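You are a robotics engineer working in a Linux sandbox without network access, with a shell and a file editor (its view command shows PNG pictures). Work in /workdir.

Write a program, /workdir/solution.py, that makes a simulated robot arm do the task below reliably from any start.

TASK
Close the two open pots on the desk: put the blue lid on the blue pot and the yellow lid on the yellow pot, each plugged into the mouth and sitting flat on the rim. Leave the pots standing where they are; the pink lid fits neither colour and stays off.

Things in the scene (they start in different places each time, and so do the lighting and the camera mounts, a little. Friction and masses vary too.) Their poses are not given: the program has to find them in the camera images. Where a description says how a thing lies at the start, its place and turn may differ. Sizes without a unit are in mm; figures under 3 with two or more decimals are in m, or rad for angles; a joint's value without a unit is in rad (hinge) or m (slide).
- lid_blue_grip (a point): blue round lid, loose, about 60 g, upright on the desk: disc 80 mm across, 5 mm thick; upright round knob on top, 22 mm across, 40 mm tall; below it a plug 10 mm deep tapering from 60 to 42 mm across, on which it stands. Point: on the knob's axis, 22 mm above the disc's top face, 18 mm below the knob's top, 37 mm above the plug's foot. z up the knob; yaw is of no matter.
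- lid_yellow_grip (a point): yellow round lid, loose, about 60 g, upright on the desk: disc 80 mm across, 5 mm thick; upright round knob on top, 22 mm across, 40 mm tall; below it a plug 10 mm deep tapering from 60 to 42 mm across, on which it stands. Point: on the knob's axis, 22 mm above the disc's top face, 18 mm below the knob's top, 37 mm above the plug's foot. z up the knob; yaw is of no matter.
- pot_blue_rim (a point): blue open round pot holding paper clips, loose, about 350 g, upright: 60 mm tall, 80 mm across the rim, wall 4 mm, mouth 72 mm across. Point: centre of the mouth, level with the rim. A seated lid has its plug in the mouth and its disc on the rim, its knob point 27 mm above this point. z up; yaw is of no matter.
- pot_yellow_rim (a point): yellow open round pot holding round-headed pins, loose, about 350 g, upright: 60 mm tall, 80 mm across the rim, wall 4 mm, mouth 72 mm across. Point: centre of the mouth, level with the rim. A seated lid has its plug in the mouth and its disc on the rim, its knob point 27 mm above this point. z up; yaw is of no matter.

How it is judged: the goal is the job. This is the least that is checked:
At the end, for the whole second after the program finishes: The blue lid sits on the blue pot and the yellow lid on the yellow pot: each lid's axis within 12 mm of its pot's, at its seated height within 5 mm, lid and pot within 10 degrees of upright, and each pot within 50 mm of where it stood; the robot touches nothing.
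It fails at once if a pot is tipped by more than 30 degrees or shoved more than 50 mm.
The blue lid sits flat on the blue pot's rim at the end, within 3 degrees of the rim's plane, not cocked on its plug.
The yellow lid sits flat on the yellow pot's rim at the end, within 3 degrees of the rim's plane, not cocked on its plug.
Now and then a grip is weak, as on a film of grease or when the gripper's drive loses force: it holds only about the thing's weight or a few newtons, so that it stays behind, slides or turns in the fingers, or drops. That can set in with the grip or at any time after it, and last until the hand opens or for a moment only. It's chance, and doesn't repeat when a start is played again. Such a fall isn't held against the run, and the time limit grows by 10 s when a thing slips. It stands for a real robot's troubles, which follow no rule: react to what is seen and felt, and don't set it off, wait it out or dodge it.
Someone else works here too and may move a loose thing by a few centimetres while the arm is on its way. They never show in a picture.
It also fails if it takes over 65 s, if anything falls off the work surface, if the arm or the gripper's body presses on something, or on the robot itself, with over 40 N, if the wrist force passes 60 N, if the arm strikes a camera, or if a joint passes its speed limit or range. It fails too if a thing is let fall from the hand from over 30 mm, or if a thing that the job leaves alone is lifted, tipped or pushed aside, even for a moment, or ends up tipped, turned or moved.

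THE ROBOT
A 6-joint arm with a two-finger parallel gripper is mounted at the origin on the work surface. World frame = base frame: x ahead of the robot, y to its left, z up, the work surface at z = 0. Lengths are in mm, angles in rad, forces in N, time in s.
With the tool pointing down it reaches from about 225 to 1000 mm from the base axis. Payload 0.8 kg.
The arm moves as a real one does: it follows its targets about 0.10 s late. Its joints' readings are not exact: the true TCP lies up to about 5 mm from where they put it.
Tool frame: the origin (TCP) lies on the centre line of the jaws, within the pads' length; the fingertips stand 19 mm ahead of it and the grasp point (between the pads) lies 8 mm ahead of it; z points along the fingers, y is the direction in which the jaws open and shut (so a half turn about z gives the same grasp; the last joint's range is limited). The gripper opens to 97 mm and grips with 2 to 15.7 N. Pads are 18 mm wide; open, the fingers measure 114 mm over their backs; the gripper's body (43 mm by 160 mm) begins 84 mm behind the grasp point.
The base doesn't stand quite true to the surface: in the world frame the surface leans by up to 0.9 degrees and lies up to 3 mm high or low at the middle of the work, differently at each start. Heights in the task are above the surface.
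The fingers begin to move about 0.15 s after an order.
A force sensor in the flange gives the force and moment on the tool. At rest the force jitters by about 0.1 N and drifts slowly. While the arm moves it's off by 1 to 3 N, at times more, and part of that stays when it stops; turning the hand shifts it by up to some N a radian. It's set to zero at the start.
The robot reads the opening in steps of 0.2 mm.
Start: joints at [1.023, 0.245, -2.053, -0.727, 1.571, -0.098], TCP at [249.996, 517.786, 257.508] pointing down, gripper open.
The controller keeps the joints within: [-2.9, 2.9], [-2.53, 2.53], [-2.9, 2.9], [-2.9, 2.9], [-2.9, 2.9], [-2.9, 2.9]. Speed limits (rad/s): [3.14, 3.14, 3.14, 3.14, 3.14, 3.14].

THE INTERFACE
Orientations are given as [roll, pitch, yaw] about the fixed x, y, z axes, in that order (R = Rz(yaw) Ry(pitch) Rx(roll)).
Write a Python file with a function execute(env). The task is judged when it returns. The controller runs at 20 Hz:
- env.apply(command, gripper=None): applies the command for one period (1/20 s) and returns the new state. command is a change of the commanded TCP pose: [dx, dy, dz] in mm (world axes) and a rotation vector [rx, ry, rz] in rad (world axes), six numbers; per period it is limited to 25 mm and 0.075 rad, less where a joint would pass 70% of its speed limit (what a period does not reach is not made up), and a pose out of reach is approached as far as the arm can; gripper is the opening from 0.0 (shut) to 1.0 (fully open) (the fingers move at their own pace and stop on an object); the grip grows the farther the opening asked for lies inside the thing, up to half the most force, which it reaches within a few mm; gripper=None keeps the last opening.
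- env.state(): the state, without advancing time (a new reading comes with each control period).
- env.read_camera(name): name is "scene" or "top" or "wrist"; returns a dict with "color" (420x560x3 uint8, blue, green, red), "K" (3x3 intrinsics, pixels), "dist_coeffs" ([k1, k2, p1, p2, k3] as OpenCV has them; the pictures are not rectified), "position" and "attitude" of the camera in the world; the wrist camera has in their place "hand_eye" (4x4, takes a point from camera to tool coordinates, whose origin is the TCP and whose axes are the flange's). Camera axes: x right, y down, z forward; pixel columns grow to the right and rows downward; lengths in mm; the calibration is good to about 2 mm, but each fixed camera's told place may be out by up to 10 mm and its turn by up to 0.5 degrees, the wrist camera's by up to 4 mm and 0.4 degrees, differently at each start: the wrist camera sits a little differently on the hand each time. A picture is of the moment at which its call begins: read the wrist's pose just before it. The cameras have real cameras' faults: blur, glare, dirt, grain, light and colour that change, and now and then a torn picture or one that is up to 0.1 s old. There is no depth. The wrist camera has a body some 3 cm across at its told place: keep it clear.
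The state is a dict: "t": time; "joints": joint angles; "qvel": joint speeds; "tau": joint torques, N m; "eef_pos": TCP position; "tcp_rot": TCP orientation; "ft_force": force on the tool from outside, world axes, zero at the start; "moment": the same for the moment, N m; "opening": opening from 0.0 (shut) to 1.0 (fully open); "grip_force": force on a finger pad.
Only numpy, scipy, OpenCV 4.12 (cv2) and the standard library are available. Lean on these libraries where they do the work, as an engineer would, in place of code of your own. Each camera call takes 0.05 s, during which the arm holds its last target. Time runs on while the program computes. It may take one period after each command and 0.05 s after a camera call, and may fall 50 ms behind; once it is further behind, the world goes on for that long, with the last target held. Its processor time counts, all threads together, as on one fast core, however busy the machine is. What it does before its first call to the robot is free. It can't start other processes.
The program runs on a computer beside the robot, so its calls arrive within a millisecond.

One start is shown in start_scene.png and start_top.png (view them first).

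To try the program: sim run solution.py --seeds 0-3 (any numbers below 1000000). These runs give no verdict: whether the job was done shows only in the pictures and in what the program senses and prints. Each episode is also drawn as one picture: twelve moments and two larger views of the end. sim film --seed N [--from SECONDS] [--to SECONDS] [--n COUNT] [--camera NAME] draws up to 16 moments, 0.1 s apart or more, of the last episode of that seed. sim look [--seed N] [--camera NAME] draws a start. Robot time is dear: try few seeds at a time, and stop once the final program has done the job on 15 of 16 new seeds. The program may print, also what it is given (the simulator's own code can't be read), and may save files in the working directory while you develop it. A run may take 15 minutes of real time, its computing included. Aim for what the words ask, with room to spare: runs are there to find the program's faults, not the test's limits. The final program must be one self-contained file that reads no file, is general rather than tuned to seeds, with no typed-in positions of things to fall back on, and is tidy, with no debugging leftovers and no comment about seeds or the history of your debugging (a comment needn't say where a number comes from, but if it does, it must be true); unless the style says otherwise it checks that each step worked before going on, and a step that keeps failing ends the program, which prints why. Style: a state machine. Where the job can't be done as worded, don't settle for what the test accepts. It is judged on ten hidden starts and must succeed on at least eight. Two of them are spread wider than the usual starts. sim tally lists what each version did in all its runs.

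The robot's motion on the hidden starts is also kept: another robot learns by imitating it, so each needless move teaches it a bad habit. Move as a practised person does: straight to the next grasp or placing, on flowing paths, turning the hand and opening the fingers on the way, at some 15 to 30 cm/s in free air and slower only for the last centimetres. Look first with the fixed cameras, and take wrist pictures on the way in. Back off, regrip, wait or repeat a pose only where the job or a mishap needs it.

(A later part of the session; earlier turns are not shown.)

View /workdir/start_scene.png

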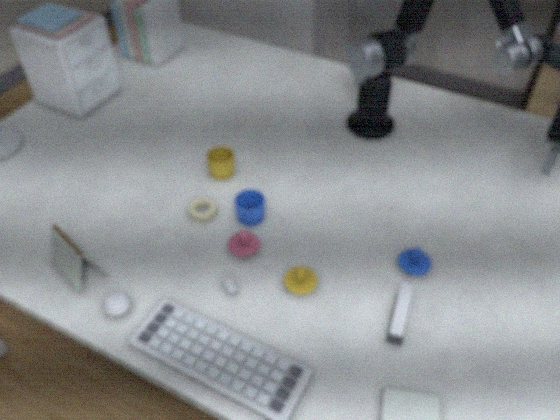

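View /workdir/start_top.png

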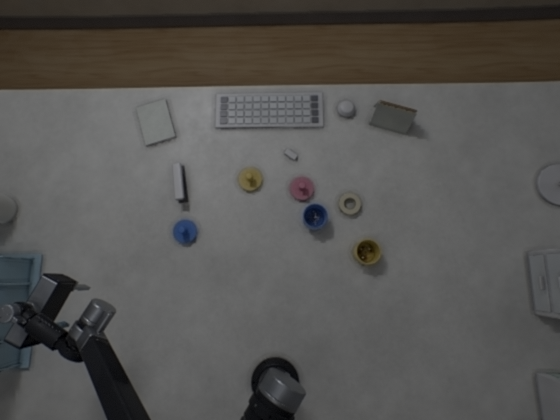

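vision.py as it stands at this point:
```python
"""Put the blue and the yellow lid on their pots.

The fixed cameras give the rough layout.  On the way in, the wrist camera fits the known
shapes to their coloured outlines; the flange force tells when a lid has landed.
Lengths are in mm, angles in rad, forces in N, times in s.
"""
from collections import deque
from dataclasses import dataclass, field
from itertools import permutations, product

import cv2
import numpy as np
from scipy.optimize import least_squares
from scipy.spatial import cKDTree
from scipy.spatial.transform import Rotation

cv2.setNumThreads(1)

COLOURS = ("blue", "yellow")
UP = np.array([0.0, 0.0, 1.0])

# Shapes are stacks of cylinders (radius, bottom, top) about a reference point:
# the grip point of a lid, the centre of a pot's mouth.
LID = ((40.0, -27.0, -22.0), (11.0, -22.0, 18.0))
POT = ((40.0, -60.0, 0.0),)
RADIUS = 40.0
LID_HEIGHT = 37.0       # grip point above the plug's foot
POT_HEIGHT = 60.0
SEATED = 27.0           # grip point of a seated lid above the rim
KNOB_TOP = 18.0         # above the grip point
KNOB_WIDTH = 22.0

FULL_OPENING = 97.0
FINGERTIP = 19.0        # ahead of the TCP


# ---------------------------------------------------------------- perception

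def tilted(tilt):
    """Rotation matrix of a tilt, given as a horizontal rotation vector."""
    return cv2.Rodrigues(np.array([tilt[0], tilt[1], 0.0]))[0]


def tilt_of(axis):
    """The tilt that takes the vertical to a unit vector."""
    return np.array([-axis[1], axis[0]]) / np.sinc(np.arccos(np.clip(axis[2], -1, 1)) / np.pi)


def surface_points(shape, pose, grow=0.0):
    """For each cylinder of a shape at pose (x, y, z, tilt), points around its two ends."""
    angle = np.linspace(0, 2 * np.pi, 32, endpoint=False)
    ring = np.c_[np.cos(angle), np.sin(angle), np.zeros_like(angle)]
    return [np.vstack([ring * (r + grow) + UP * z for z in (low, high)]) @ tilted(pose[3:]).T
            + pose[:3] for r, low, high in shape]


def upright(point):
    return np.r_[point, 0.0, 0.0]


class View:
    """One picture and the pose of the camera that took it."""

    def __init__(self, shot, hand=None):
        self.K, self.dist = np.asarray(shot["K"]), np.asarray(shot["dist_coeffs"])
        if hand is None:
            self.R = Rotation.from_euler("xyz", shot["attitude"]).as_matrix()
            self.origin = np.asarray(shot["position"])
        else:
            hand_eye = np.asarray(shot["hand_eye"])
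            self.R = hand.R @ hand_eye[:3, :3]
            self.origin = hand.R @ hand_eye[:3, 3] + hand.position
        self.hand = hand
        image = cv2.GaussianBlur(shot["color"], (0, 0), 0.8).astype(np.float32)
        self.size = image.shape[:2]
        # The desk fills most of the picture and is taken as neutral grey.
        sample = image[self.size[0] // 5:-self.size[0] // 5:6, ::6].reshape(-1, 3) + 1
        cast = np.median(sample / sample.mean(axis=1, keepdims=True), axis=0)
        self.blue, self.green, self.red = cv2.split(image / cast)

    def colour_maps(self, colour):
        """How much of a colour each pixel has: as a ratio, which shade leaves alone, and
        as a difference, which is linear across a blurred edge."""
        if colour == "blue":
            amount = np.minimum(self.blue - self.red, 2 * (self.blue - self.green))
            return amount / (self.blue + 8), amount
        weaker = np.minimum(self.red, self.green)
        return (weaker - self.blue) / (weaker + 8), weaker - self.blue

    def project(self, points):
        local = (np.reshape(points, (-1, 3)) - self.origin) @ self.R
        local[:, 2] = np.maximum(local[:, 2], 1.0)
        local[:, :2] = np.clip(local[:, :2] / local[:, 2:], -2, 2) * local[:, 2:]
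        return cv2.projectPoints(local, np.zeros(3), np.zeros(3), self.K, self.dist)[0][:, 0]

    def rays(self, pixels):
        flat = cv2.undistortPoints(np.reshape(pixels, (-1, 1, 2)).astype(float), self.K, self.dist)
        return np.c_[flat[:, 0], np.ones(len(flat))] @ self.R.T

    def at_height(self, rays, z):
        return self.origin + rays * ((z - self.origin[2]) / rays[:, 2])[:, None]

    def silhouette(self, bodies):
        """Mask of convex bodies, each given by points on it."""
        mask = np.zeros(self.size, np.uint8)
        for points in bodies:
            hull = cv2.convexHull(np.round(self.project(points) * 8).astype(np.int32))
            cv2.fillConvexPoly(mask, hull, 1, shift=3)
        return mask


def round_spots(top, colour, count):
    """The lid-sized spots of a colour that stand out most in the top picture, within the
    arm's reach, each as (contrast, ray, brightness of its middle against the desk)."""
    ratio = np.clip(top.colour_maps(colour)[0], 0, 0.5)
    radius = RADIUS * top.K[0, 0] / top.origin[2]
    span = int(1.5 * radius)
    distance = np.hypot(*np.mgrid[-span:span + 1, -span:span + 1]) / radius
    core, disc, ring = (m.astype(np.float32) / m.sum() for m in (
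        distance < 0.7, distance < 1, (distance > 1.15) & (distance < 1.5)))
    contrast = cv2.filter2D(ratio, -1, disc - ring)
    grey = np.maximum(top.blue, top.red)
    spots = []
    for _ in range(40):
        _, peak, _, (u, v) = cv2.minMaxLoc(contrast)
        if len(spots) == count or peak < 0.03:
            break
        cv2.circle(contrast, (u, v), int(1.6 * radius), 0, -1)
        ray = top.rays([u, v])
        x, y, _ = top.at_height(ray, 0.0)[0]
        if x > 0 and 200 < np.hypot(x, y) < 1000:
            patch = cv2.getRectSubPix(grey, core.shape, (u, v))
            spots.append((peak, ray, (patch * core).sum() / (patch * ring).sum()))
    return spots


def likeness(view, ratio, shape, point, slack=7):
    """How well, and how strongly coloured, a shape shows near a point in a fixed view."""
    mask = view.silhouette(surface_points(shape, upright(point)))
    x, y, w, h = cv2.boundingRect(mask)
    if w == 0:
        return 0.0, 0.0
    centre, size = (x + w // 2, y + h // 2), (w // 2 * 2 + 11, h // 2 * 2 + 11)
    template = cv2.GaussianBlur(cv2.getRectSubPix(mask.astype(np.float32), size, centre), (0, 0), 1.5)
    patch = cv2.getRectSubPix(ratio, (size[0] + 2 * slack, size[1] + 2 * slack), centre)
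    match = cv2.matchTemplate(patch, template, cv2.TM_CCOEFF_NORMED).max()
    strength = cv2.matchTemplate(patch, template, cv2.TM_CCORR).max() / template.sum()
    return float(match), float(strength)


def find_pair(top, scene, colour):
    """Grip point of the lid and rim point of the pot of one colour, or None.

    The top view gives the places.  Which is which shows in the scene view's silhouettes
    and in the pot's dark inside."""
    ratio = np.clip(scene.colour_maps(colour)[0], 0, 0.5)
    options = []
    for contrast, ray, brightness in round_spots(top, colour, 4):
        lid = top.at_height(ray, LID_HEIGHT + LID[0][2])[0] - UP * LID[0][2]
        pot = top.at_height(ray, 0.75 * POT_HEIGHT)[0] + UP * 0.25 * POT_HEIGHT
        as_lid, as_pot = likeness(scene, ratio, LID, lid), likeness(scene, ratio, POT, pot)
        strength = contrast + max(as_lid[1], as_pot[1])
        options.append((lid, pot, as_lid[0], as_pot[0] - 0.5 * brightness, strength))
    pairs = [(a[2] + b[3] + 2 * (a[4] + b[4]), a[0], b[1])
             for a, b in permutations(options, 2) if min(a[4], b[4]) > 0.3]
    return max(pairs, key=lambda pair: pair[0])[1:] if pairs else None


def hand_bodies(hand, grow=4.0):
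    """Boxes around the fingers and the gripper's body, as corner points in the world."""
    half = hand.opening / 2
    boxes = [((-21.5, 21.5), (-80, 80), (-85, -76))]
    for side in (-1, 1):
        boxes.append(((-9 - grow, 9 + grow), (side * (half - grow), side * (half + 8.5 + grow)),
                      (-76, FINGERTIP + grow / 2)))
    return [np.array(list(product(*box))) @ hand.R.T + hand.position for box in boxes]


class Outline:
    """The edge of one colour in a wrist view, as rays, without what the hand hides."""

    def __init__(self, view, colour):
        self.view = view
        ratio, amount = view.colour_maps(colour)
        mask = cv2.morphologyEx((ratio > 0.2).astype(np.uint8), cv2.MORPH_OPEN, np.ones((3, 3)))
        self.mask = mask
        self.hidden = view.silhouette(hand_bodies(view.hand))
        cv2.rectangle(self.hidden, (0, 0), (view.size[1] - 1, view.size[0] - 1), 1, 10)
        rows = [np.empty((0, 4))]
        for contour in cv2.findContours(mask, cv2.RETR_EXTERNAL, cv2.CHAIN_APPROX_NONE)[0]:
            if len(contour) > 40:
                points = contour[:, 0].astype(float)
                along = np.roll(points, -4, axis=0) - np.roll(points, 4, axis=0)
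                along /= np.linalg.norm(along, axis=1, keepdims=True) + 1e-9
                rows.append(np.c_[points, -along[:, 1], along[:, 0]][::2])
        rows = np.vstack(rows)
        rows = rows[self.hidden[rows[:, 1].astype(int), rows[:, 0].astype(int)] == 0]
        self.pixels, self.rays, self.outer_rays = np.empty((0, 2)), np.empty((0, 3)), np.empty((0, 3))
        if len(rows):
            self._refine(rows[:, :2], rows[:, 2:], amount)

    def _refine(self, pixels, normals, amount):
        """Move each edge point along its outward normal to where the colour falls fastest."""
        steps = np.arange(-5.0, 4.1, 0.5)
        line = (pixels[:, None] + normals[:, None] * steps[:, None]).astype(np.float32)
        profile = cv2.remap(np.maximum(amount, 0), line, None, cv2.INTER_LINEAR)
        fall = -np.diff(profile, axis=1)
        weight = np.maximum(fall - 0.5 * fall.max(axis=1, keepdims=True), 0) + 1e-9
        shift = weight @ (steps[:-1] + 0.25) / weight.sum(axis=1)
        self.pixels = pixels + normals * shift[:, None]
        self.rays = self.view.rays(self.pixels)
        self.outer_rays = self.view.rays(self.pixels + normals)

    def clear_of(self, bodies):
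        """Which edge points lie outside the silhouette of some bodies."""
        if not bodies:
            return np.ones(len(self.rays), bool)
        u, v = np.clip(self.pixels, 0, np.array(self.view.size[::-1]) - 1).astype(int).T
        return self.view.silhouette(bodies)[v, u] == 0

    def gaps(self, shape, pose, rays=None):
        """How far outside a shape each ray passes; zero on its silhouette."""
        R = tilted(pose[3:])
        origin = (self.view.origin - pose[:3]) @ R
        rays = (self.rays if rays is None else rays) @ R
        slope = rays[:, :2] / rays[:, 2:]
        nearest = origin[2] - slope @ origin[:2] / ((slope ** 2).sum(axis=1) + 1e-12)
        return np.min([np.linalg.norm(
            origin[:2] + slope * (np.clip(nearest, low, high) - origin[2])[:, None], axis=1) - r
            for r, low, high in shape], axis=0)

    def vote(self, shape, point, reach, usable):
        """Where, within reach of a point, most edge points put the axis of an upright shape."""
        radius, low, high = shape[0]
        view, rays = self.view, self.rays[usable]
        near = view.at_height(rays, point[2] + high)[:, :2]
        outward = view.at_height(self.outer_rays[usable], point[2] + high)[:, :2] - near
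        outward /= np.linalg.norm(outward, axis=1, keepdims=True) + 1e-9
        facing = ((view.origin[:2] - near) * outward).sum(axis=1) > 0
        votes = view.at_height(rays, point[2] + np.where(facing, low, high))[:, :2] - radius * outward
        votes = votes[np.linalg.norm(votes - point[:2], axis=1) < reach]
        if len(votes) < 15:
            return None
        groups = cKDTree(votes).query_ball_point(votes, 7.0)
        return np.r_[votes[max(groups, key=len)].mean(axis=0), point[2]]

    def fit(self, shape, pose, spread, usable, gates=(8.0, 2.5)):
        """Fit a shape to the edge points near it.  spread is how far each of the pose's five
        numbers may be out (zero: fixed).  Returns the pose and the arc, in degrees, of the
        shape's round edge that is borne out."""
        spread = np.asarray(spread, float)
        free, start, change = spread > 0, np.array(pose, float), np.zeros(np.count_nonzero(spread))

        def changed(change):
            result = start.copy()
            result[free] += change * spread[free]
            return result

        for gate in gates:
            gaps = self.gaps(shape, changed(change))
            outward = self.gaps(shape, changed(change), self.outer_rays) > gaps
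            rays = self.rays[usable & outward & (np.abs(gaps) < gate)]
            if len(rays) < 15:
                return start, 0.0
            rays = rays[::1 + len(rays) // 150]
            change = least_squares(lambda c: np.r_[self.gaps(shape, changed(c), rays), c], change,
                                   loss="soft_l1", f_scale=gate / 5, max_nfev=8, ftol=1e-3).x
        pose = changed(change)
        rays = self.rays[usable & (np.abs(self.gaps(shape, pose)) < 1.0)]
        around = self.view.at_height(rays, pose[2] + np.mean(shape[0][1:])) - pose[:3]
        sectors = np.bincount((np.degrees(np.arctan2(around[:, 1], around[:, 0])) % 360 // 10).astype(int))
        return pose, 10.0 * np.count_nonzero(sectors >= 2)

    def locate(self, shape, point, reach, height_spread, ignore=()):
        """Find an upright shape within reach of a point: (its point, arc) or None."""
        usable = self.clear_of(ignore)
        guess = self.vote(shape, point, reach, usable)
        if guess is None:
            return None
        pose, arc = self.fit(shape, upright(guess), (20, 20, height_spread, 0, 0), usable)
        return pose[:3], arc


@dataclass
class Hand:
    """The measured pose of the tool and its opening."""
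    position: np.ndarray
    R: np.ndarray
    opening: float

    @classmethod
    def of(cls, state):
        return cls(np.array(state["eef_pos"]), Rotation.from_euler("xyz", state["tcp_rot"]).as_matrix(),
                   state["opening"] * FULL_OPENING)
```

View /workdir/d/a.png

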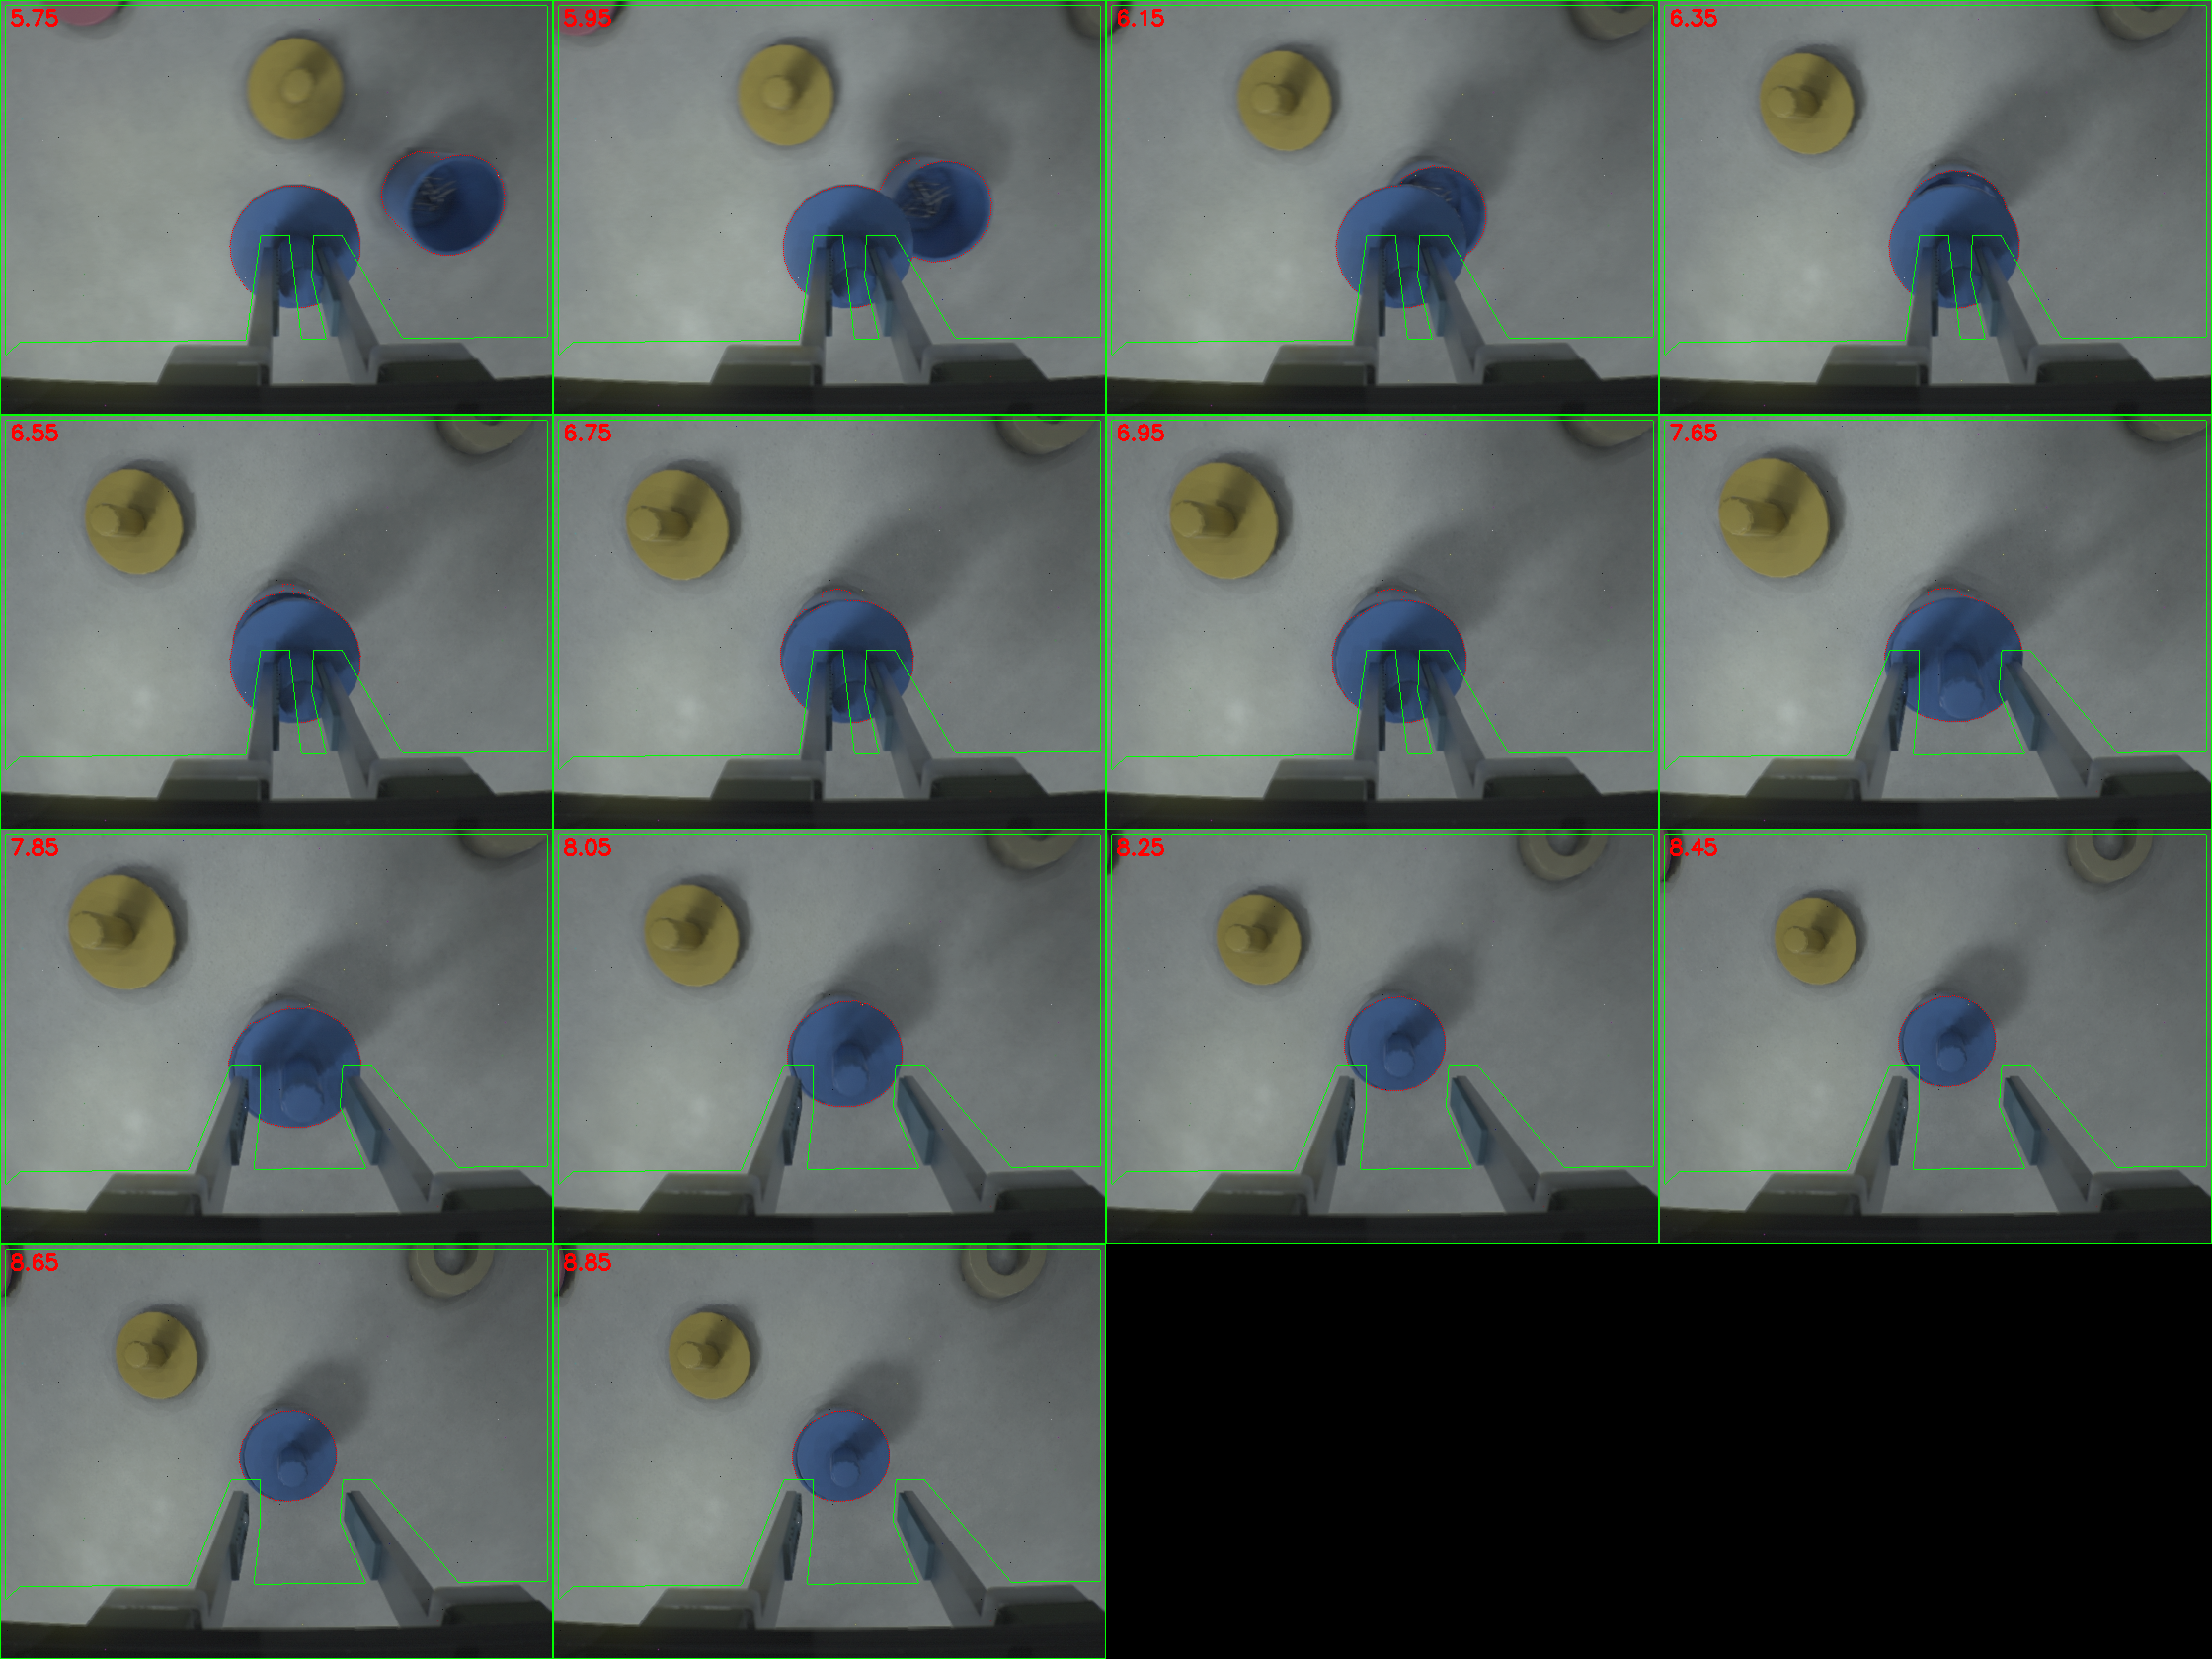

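```bash
cd /workdir; cat > z.py <<'E'
import sys,pickle
from vision import *
rows=[]
for f,col,pot,ts in [('1543882','blue',(458,-171,60),(5.55,5.75,5.95,6.15,6.35,6.55,8.45)),('1543882','yellow',(708,-44,60),(13,13.2,13.4,13.6,13.8,14,16.1)),('1510634','yellow',(599,4,60),(4.95,5.15,5.35,5.55,5.75,5.95,7.7)),('1510634','blue',(413,-173,60),(12.8,13,13.2,13.4,13.6,13.8,16))]:
    log,shots=pickle.load(open(f'd/r{f}.pkl','rb'))
    W=[s for s in shots if s[0]=='wrist']; a=[];b=[]
    for t in ts:
        n,st,sh=min(W,key=lambda s:abs(s[1]['t']-t)); v=View(sh,Hand.of(st))
        g=np.mgrid[70:-70:-.5,70:-70:-.5]; P=np.stack([g[0]+pot[0],g[1]+pot[1],g[0]*0+pot[2]],-1)
        m=v.project(P.reshape(-1,3)).reshape(280,280,2).astype(np.float32)
        a.append(cv2.convertScaleAbs(cv2.remap(sh['color'],m,None,cv2.INTER_CUBIC),alpha=1.4))
        am=cv2.remap(v.colour_maps(col)[1],m,None,cv2.INTER_CUBIC); b.append(cv2.applyColorMap(np.clip(am/am.max()*255,0,255).astype(np.uint8),cv2.COLORMAP_TURBO))
    rows+=[np.hstack(a),np.hstack(b)]
cv2.imwrite('d/a.png',np.vstack(rows))
E
python3 z.py
```

View /workdir/d/a.png

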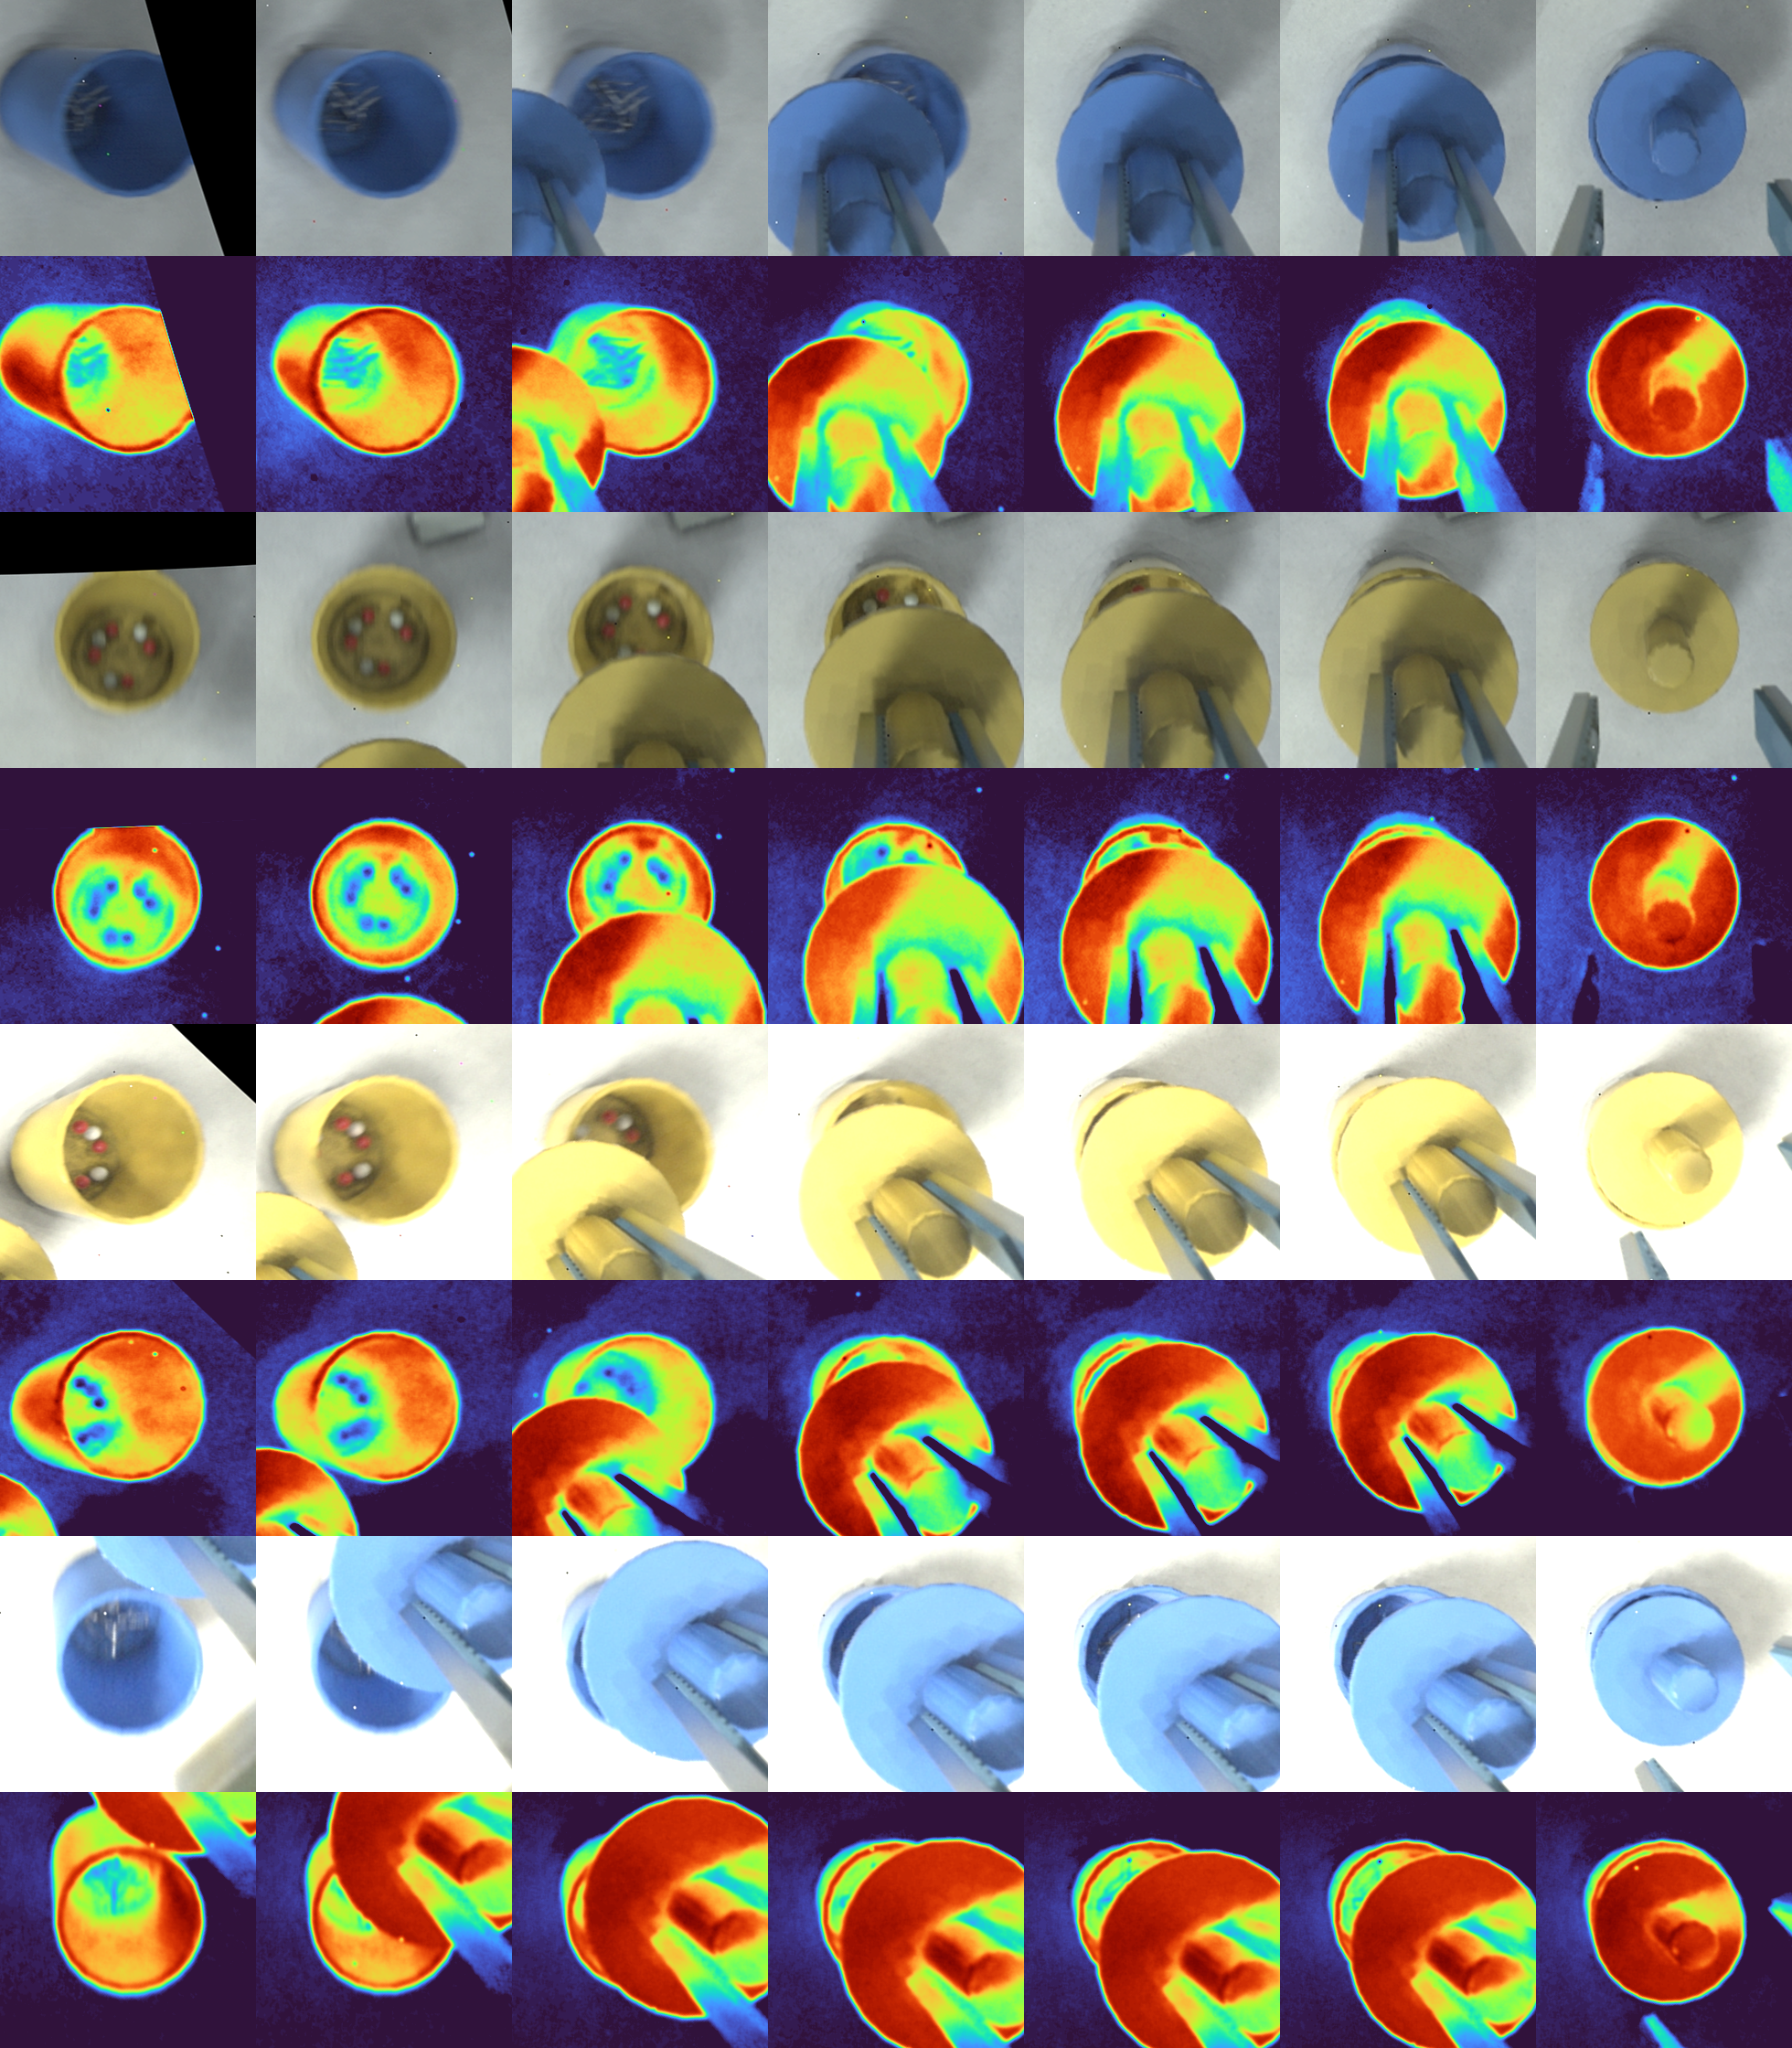

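```bash
cd /workdir; python3 - <<'E'
s=open('vision.py').read()
a=s.index('class Outline:'); b=s.index('@dataclass\nclass Hand')
new='''def ring_kernel(edges):
    """Template for the slope (x and y) of a plane's colour around concentric edges, each
    given as (radius, +1 where the colour rises outwards or -1 where it falls)."""
    y, x = np.mgrid[-45:46, -45:46]
    r = np.hypot(x, y) + 1e-9
    radial = sum(sign * np.exp(-0.5 * ((r - radius) / 1.2) ** 2) for radius, sign in edges)
    return np.dstack([radial * x / r, radial * y / r]).astype(np.float32)


@dataclass(frozen=True)
class Circle:
    """The round edge by which a thing is found: its heights above the thing's reference
    point, and its template."""
    low: float
    high: float
    kernel: np.ndarray


LID_EDGE = Circle(*LID[0][1:], ring_kernel([(RADIUS, -1)]))
POT_RIM = Circle(0.0, 0.0, ring_kernel([(RADIUS, -1), (MOUTH_RADIUS, 1)]))


@dataclass
class Sighting:
    pose: np.ndarray        # x, y, z, tilt
    arc: float              # degrees of the round edge that the picture bears out


class Finder:
    """Finds the round edges of one colour in a wrist view."""

    def __init__(self, view, colour):
        self.view = view
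        ratio, amount = view.colour_maps(colour)
        self.amount = np.maximum(amount, 0)
        self.coloured = cv2.dilate((ratio > 0.15).astype(np.uint8), np.ones((9, 9)))
        self.hand_mask = view.silhouette(hand_bodies(view.hand))

    def usable(self, hidden_by):
        return self.coloured & (1 - (self.hand_mask | self.view.silhouette(hidden_by)))

    def search(self, circle, pose, reach, usable):
        """Slide a pose within its own plane to where the circle matches best."""
        view, half, R = self.view, int(reach) + 45, tilted(pose[3:])
        corner = pose[:3] + R @ [-half, -half, (circle.low + circle.high) / 2]
        plane_to_camera = view.R.T @ np.c_[R[:, 0], R[:, 1], corner - view.origin]
        maps = cv2.initUndistortRectifyMap(view.K, view.dist, np.linalg.inv(plane_to_camera),
                                           np.eye(3), (2 * half + 1,) * 2, cv2.CV_32FC1)
        plane = cv2.remap(self.amount, *maps, cv2.INTER_LINEAR, borderMode=cv2.BORDER_REPLICATE)
        slope = np.dstack([cv2.Sobel(plane, -1, 1, 0), cv2.Sobel(plane, -1, 0, 1)]) / 8
        slope *= (cv2.remap(usable, *maps, cv2.INTER_NEAREST)
                  / (np.linalg.norm(slope, axis=2) + 3))[..., None]
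        _, score, _, (x, y) = cv2.minMaxLoc(cv2.matchTemplate(slope, circle.kernel, cv2.TM_CCORR))
        return np.r_[pose[:3] + R @ [x - int(reach), y - int(reach), 0], pose[3:]], score

    def edge_rays(self, circle, pose, window, usable):
        """Rays to where the colour falls fastest along spokes across a circle."""
        radii = RADIUS + np.linspace(-window, window, 17)
        points = SPOKES[:, None] * radii[:, None] + UP * (circle.low + circle.high) / 2
        lines = self.view.project(points @ tilted(pose[3:]).T + pose[:3]).reshape(len(SPOKES), -1, 2)
        maps = lines.astype(np.float32)
        profile = cv2.remap(self.amount, maps, None, cv2.INTER_LINEAR)
        fall = -np.diff(profile, axis=1) / (radii[1] - radii[0])
        peak, steepest = fall.argmax(axis=1), fall.max(axis=1)
        seen = cv2.remap(usable, maps, None, cv2.INTER_NEAREST)[np.arange(len(peak)), peak] > 0
        good = seen & (peak > 0) & (peak < fall.shape[1] - 1) & (steepest > 0.06 * profile.max(axis=1) + 1)
        if np.count_nonzero(good) < 12:
            return None
        near_peak = np.abs(np.arange(fall.shape[1]) - peak[:, None]) <= 3
        weight = (np.maximum(fall - 0.6 * steepest[:, None], 0) * near_peak)[good]
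        middles = (lines[good, 1:] + lines[good, :-1]) / 2
        return self.view.rays((middles * weight[..., None]).sum(axis=1) / weight.sum(axis=1)[:, None])

    def gaps(self, circle, pose, rays):
        """How far outside a circle's silhouette each ray passes."""
        R = tilted(pose[3:])
        origin, rays = (self.view.origin - pose[:3]) @ R, rays @ R
        slope = rays[:, :2] / rays[:, 2:]
        return np.minimum(*(np.linalg.norm(origin[:2] + slope * (z - origin[2]), axis=1)
                            for z in (circle.low, circle.high))) - RADIUS

    def fit(self, circle, pose, spread, usable, windows=(5.0, 3.0)):
        """Refine a pose.  spread is how far each of its five numbers may be out; zero fixes it."""
        basis = np.diag(spread)[np.asarray(spread) > 0]
        change = np.zeros(len(basis))
        for window in windows:
            rays = self.edge_rays(circle, pose + change @ basis, window, usable)
            if rays is None:
                return Sighting(pose, 0.0)
            change = least_squares(lambda c: np.r_[self.gaps(circle, pose + c @ basis, rays), c], change,
                                   loss="cauchy", f_scale=window / 6, max_nfev=8, ftol=1e-3).x
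        pose = pose + change @ basis
        return Sighting(pose, 360 * np.count_nonzero(np.abs(self.gaps(circle, pose, rays)) < 0.9) / len(SPOKES))

    def locate(self, circle, pose, reach, hidden_by=()):
        """Find a circle within reach of a pose, at that pose's tilt.  Its height is measured
        too where enough of it shows."""
        usable = self.usable(hidden_by)
        pose, _ = self.search(circle, pose, reach, usable)
        sighting = self.fit(circle, pose, (10, 10, 8, 0, 0), usable)
        return sighting if sighting.arc >= 200 else self.fit(circle, pose, (10, 10, 0, 0, 0), usable, (3.0,))


'''
s=s[:a]+new+s[b:]
s=s.replace("RADIUS = 40.0\n","RADIUS = 40.0\nMOUTH_RADIUS = 36.0\n")
s=s.replace("UP = np.array([0.0, 0.0, 1.0])\n","UP = np.array([0.0, 0.0, 1.0])\nSPOKES = np.array([[np.cos(a), np.sin(a), 0.0] for a in np.radians(np.arange(0, 360, 4))])\n")
s=s.replace("""    angle = np.linspace(0, 2 * np.pi, 32, endpoint=False)
    ring = np.c_[np.cos(angle), np.sin(angle), np.zeros_like(angle)]
    return [np.vstack([ring *""","""    return [np.vstack([SPOKES[::3] *""")
s=s.replace("from scipy.spatial import cKDTree\n","")
open('vision.py','w').write(s)
E
cat > t2.py <<'E'
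import sys,pickle,time
from vision import *
np.set_printoptions(precision=1,suppress=True,linewidth=200)
for f,col,pot,held,t0,t1,t2 in [('1543882','blue',(455,-160,58),(-.8,-2.3,6.8),5.3,7,8.9),('1543882','yellow',(700,-34,58),(-.8,-2.3,6.8),12.5,14.9,16.6),('1510634','yellow',(609,4,62),(-.8,1.5,6.5),4.5,6.5,8.2),('1510634','blue',(420,-168,58),(-.8,1.5,6.3),12.3,14.7,16.5)]:
    log,shots=pickle.load(open(f'd/r{f}.pkl','rb')); print(f,col)
    for n,st,sh in shots:
        if n!='wrist' or not t0<st['t']<t2: continue
        T=time.process_time()
        h=Hand.of(st); F=Finder(View(sh,h),col)
        if st['t']<t1:
            lid=upright(h.position+h.R@held)
            s=F.locate(POT_RIM,upright(pot),55,surface_points(LID,lid,2))
            l=F.fit(LID_EDGE,lid,(8,8,8,.1,.1),F.usable(()))
            print('%.2f'%st['t'],h.position,'pot',s.pose[:3],s.arc,' held',(l.pose[:3]-h.position)@h.R,np.degrees(l.pose[3:]),l.arc,'%.0fms'%(1e3*(time.process_time()-T)))
        else:
            s=F.locate(LID_EDGE,upright(pot+UP*27),30)
            l=F.fit(LID_EDGE,s.pose,(8,8,8,.1,.1),F.usable(()))
            print('%.2f'%st['t'],h.position,'LID',s.pose[:3]-UP*27,s.arc,l.pose[:3]-UP*27,np.degrees(l.pose[3:]),l.arc)
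E
python3 t2.py
```

```text
1543882 blue
5.35 [435.6  61.7 139.2] pot [ 461. -172.   58.] 0.0  held [-0.6 -2.5  6.8] [-0.  -0.9] 256.0 22ms
5.55 [439.4   8.1 139.2] pot [ 461.4 -169.1   62.7] 200.0  held [-0.6 -2.6  6.9] [-0.1 -0.8] 256.0 20ms
5.75 [442.3 -44.9 140.5] pot [ 460.6 -169.    62.6] 292.0  held [-0.7 -2.6  6.7] [-0.2 -1.3] 256.0 18ms
5.95 [448.4 -97.8 140.2] pot [ 459.8 -169.5   62.1] 260.0  held [-0.6 -2.8  7.5] [-0.4 -0.5] 232.0 20ms
6.15 [ 453.5 -143.7  138.8] pot [ 458.8 -170.7   58. ] 152.0  held [-0.9 -3.2  7.4] [-1.1 -0.9] 240.0 23ms
6.35 [ 456.5 -168.4  134.1] pot [ 458.4 -169.3   58. ] 88.0  held [-1.5 -3.2  6.6] [-1.1 -2.3] 240.0 22ms
6.55 [ 459.2 -175.2  122.9] pot [ 458.5 -169.3   58. ] 96.0  held [-1.1 -2.1  6.6] [ 0.7 -2. ] 236.0 22ms
6.75 [ 461.9 -176.8  110. ] pot [ 464.8 -170.8   58. ] 60.0  held [-0.8 -1.6  6.8] [ 1.4 -1.5] 208.0 23ms
6.95 [ 460.1 -175.8   98.9] pot [ 464.7 -170.6   58. ] 56.0  held [-2.2 -4.5  2. ] [ -0.  -10.6] 216.0 23ms
7.65 [ 459.  -175.5   94.2] LID [ 460.5 -174.3   61.6] 208.0 [ 459.8 -171.6   71.4] [-0.2 -8.5] 212.0
7.85 [ 458.3 -175.1  102.7] LID [ 460.6 -174.3   61.4] 208.0 [ 459.5 -171.7   71.9] [ 0.1 -9.1] 220.0
8.05 [ 458.9 -175.4  130.8] LID [ 460.7 -174.4   60.5] 232.0 [ 459.7 -172.1   71.8] [ 1.  -8.7] 260.0
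8.25 [ 459.9 -175.9  161.1] LID [ 460.8 -174.5   59.9] 272.0 [ 459.5 -172.5   73. ] [ 1.7 -9.4] 308.0
8.45 [ 460.4 -176.2  170.8] LID [ 460.9 -174.5   59.7] 272.0 [ 459.5 -172.7   73.7] [ 2.3 -9.7] 320.0
8.65 [ 460.4 -176.2  170.8] LID [ 460.8 -174.5   59.7] 276.0 [ 459.5 -172.6   73.7] [ 2.  -9.6] 316.0
8.85 [ 460.7 -176.3  170.9] LID [ 461.  -174.5   60. ] 260.0 [ 459.6 -172.8   73.7] [ 2.3 -9.6] 316.0
1543882 yellow
12.60 [536.3 -42.6 120.6] pot [710.2 -43.1  58. ] 84.0  held [-1.  -2.7  7.1] [-0.2 -0.8] 256.0 25ms
12.80 [543.5 -43.9 156.3] pot [709.9 -43.   58. ] 160.0  held [-0.9 -2.8  7. ] [-0.4 -0.8] 256.0 20ms
13.00 [579.2 -44.3 176.2] pot [709.1 -43.3  59.1] 292.0  held [-0.9 -2.7  7. ] [-0.3 -1.5] 256.0 19ms
13.20 [630.4 -42.8 177.5] pot [709.1 -43.7  57.5] 352.0  held [-0.9 -2.7  7. ] [-0.3 -1.6] 256.0 19ms
13.40 [676.7 -45.7 176.1] pot [708.  -44.2  57.4] 232.0  held [-1.5 -3.2  6.9] [-1.3 -2.5] 252.0 20ms
13.60 [702. -49. 172.] pot [707.6 -44.5  58. ] 164.0  held [-1.5 -2.8  6.9] [-0.7 -2.4] 240.0 21ms
13.80 [708.9 -47.5 159.5] pot [707.3 -44.5  58. ] 132.0  held [-1.5 -2.8  6.9] [-0.6 -2.2] 236.0 22ms
14.00 [712.5 -46.8 147.3] pot [707.2 -44.5  58. ] 92.0  held [-1.4 -2.8  6.8] [-0.6 -2.6] 228.0 23ms
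14.20 [711.2 -46.4 131.7] pot [707.2 -44.3  58. ] 80.0  held [-1.3 -2.7  6.9] [-0.5 -2.3] 236.0 17ms
14.40 [710.1 -46.2 116.9] pot [709. -44.  58.] 0.0  held [-1.  -2.6  7. ] [-0.3 -1.7] 252.0 17ms
14.60 [709.4 -46.2 104.2] pot [711. -44.  58.] 0.0  held [-1.1 -2.6  7. ] [-0.3 -1.7] 256.0 17ms
14.80 [709.3 -46.1  96.7] pot [711. -43.  58.] 0.0  held [-1.  -2.6  6.9] [-0.1 -1.7] 256.0 17ms
15.50 [708.6 -46.   91.9] LID [709.8 -43.9  58.7] 236.0 [709.2 -43.9  60.2] [ 0.4 -1.9] 236.0
15.70 [706.7 -45.8  97. ] LID [709.8 -43.8  58.6] 252.0 [709.4 -43.9  59.9] [ 0.4 -1.7] 252.0
15.90 [706.7 -45.3 126.5] LID [710.1 -43.8  58.6] 300.0 [709.9 -43.9  59.1] [ 0.3 -0.8] 300.0
16.10 [708.4 -45.3 158.6] LID [710.4 -43.8  58.9] 336.0 [711.  -43.9  58.2] [0.2 1.5] 336.0
16.30 [709.3 -45.5 170.3] LID [710.5 -43.8  58.9] 344.0 [711.2 -43.6  57.9] [-0.5  2. ] 344.0
16.50 [709.2 -45.4 170.3] LID [710.5 -43.8  59.1] 344.0 [711.5 -43.6  58. ] [-0.4  2.3] 344.0
1510634 yellow
4.55 [530.3  99.8  53.5] pot [599.    3.2  62. ] 120.0  held [-0.6  1.5  6.1] [ 1.1 -0.6] 256.0 22ms
4.75 [528.5  99.7  84.5] pot [599.9   6.3  64.4] 216.0  held [-0.8  1.5  6.3] [ 1.2 -0.7] 256.0 19ms
4.95 [527.2  99.6 119.8] pot [600.2   6.5  64.1] 296.0  held [-0.7  1.6  6.5] [ 1.1 -0.3] 260.0 20ms
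5.15 [540.4  86.6 137.6] pot [599.9   6.7  63.9] 296.0  held [-0.5  1.6  6.8] [ 0.9 -0.2] 260.0 20ms
5.35 [568.1  50.9 143.4] pot [599.3   6.5  63.7] 200.0  held [-1.   0.3  5.2] [-0.4 -3.7] 228.0 20ms
5.55 [588.3  21.8 141.4] pot [598.4   6.2  62. ] 128.0  held [-0.9  1.   6.9] [ 0.3 -1.3] 256.0 22ms
5.75 [598.    7.6 134.9] pot [597.8   6.6  62. ] 104.0  held [-0.5  1.6  6.5] [ 1.1 -0.4] 248.0 21ms
5.95 [601.5   5.4 123.5] pot [597.4   6.7  62. ] 96.0  held [-1.1  2.4  6.4] [ 2.7 -0.8] 236.0 22ms
6.15 [603.4   5.2 111.5] pot [597.4   6.7  62. ] 64.0  held [-0.9  1.9  4.8] [ 3.2 -1.7] 188.0 23ms
6.35 [601.1   5.4 102.1] pot [604.2   9.1  62. ] 48.0  held [-0.5 -2.5  0.9] [-0.6 -7.5] 204.0 19ms
7.10 [599.6   5.5  96.1] LID [602.4   2.8  62. ] 176.0 [600.7   5.   73.6] [ 5.2 -6.8] 204.0
7.30 [599.3   5.6 103.8] LID [602.5   2.9  62. ] 180.0 [600.6   5.1  73.8] [ 5.4 -7. ] 220.0
7.50 [600.6   5.5 133.6] LID [602.8   4.3  63.6] 208.0 [601.    4.6  74.4] [ 6.6 -6.2] 272.0
7.70 [601.7   5.4 162.9] LID [603.    4.3  63. ] 244.0 [601.2   4.3  75.7] [ 7.7 -6.1] 324.0
7.90 [601.8   5.3 170.9] LID [603.    4.4  63.3] 232.0 [601.3   4.1  76.1] [ 8.1 -6.1] 320.0
8.10 [601.7   5.4 170.8] LID [603.4   6.3  67.9] 216.0 [601.2   4.2  76.1] [ 8.  -6.2] 328.0
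1510634 blue
12.40 [ 616.8 -185.9  160.5] pot [ 410.4 -173.7   58. ] 92.0  held [-0.8  1.5  6.1] [ 0.9 -0.9] 256.0 21ms
12.60 [ 584.3 -180.4  174. ] pot [ 412.2 -173.5   58. ] 160.0  held [-0.8  1.5  6.1] [ 0.9 -0.8] 256.0 21ms
12.80 [ 532.6 -175.5  174. ] pot [ 415.6 -172.8   62.4] 304.0  held [-0.9  1.1  5.8] [ 0.8 -1.5] 252.0 17ms
13.00 [ 480.4 -172.3  172.6] pot [ 413.3 -173.    58. ] 176.0  held [-0.8  1.2  5.7] [ 0.8 -1.1] 244.0 18ms
13.20 [ 441.5 -171.   171. ] pot [ 414.7 -172.5   58. ] 108.0  held [-0.7  1.3  6.1] [ 0.5 -0.8] 228.0 18ms
13.40 [ 417.7 -171.4  168.8] pot [ 415.9 -172.4   58. ] 132.0  held [-0.8  1.2  5.9] [ 0.4 -1.4] 244.0 20ms
13.60 [ 410.4 -172.9  162.7] pot [ 416.1 -172.4   58. ] 160.0  held [-0.8  1.1  5.8] [ 0.1 -1.9] 248.0 21ms
13.80 [ 409.5 -173.1  146.9] pot [ 416.1 -172.5   58. ] 152.0  held [-0.8  0.9  5.9] [ 0.1 -1.9] 240.0 22ms
14.00 [ 409.3 -173.1  131.9] pot [ 416.1 -172.6   58. ] 148.0  held [-0.8  0.7  6.1] [-0.3 -2. ] 244.0 22ms
14.20 [ 409.2 -173.   117.6] pot [ 416.2 -172.8   58. ] 144.0  held [-0.8  0.9  6.1] [-0.  -1.7] 244.0 24ms
14.40 [ 408.9 -172.9  104.4] pot [ 416.1 -172.8   58. ] 128.0  held [-0.7  0.9  6.1] [-0.  -1.5] 244.0 23ms
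14.60 [ 408.9 -172.9   96.3] pot [ 416.4 -173.3   58. ] 140.0  held [-0.5  0.6  5.6] [-0.4 -1.9] 224.0 23ms
15.35 [ 407.9 -172.3   91. ] LID [ 415.9 -172.7   58. ] 164.0 [ 416.7 -173.8   63.2] [5.2 1.7] 164.0
15.55 [ 406.1 -171.2   98.7] LID [ 416.  -172.6   58. ] 164.0 [ 416.3 -174.    63. ] [6.2 0.6] 176.0
15.75 [ 406.2 -171.3  126. ] LID [ 410.2 -173.8   61.6] 240.0 [ 409.3 -174.3   63.6] [ 1.6 -2.6] 248.0
15.95 [ 407.2 -171.9  157.7] LID [ 410.3 -173.9   61.1] 292.0 [ 409.2 -173.9   62.3] [ 0.6 -2.4] 296.0
16.15 [ 408.2 -172.5  169.9] LID [ 410.2 -173.9   60.9] 304.0 [ 409.2 -174.2   62.3] [ 1.  -2.3] 304.0
16.35 [ 408.7 -172.8  170.4] LID [ 410.3 -173.9   61.1] 312.0 [ 409.2 -173.9   62.2] [ 0.6 -2.4] 312.0
```

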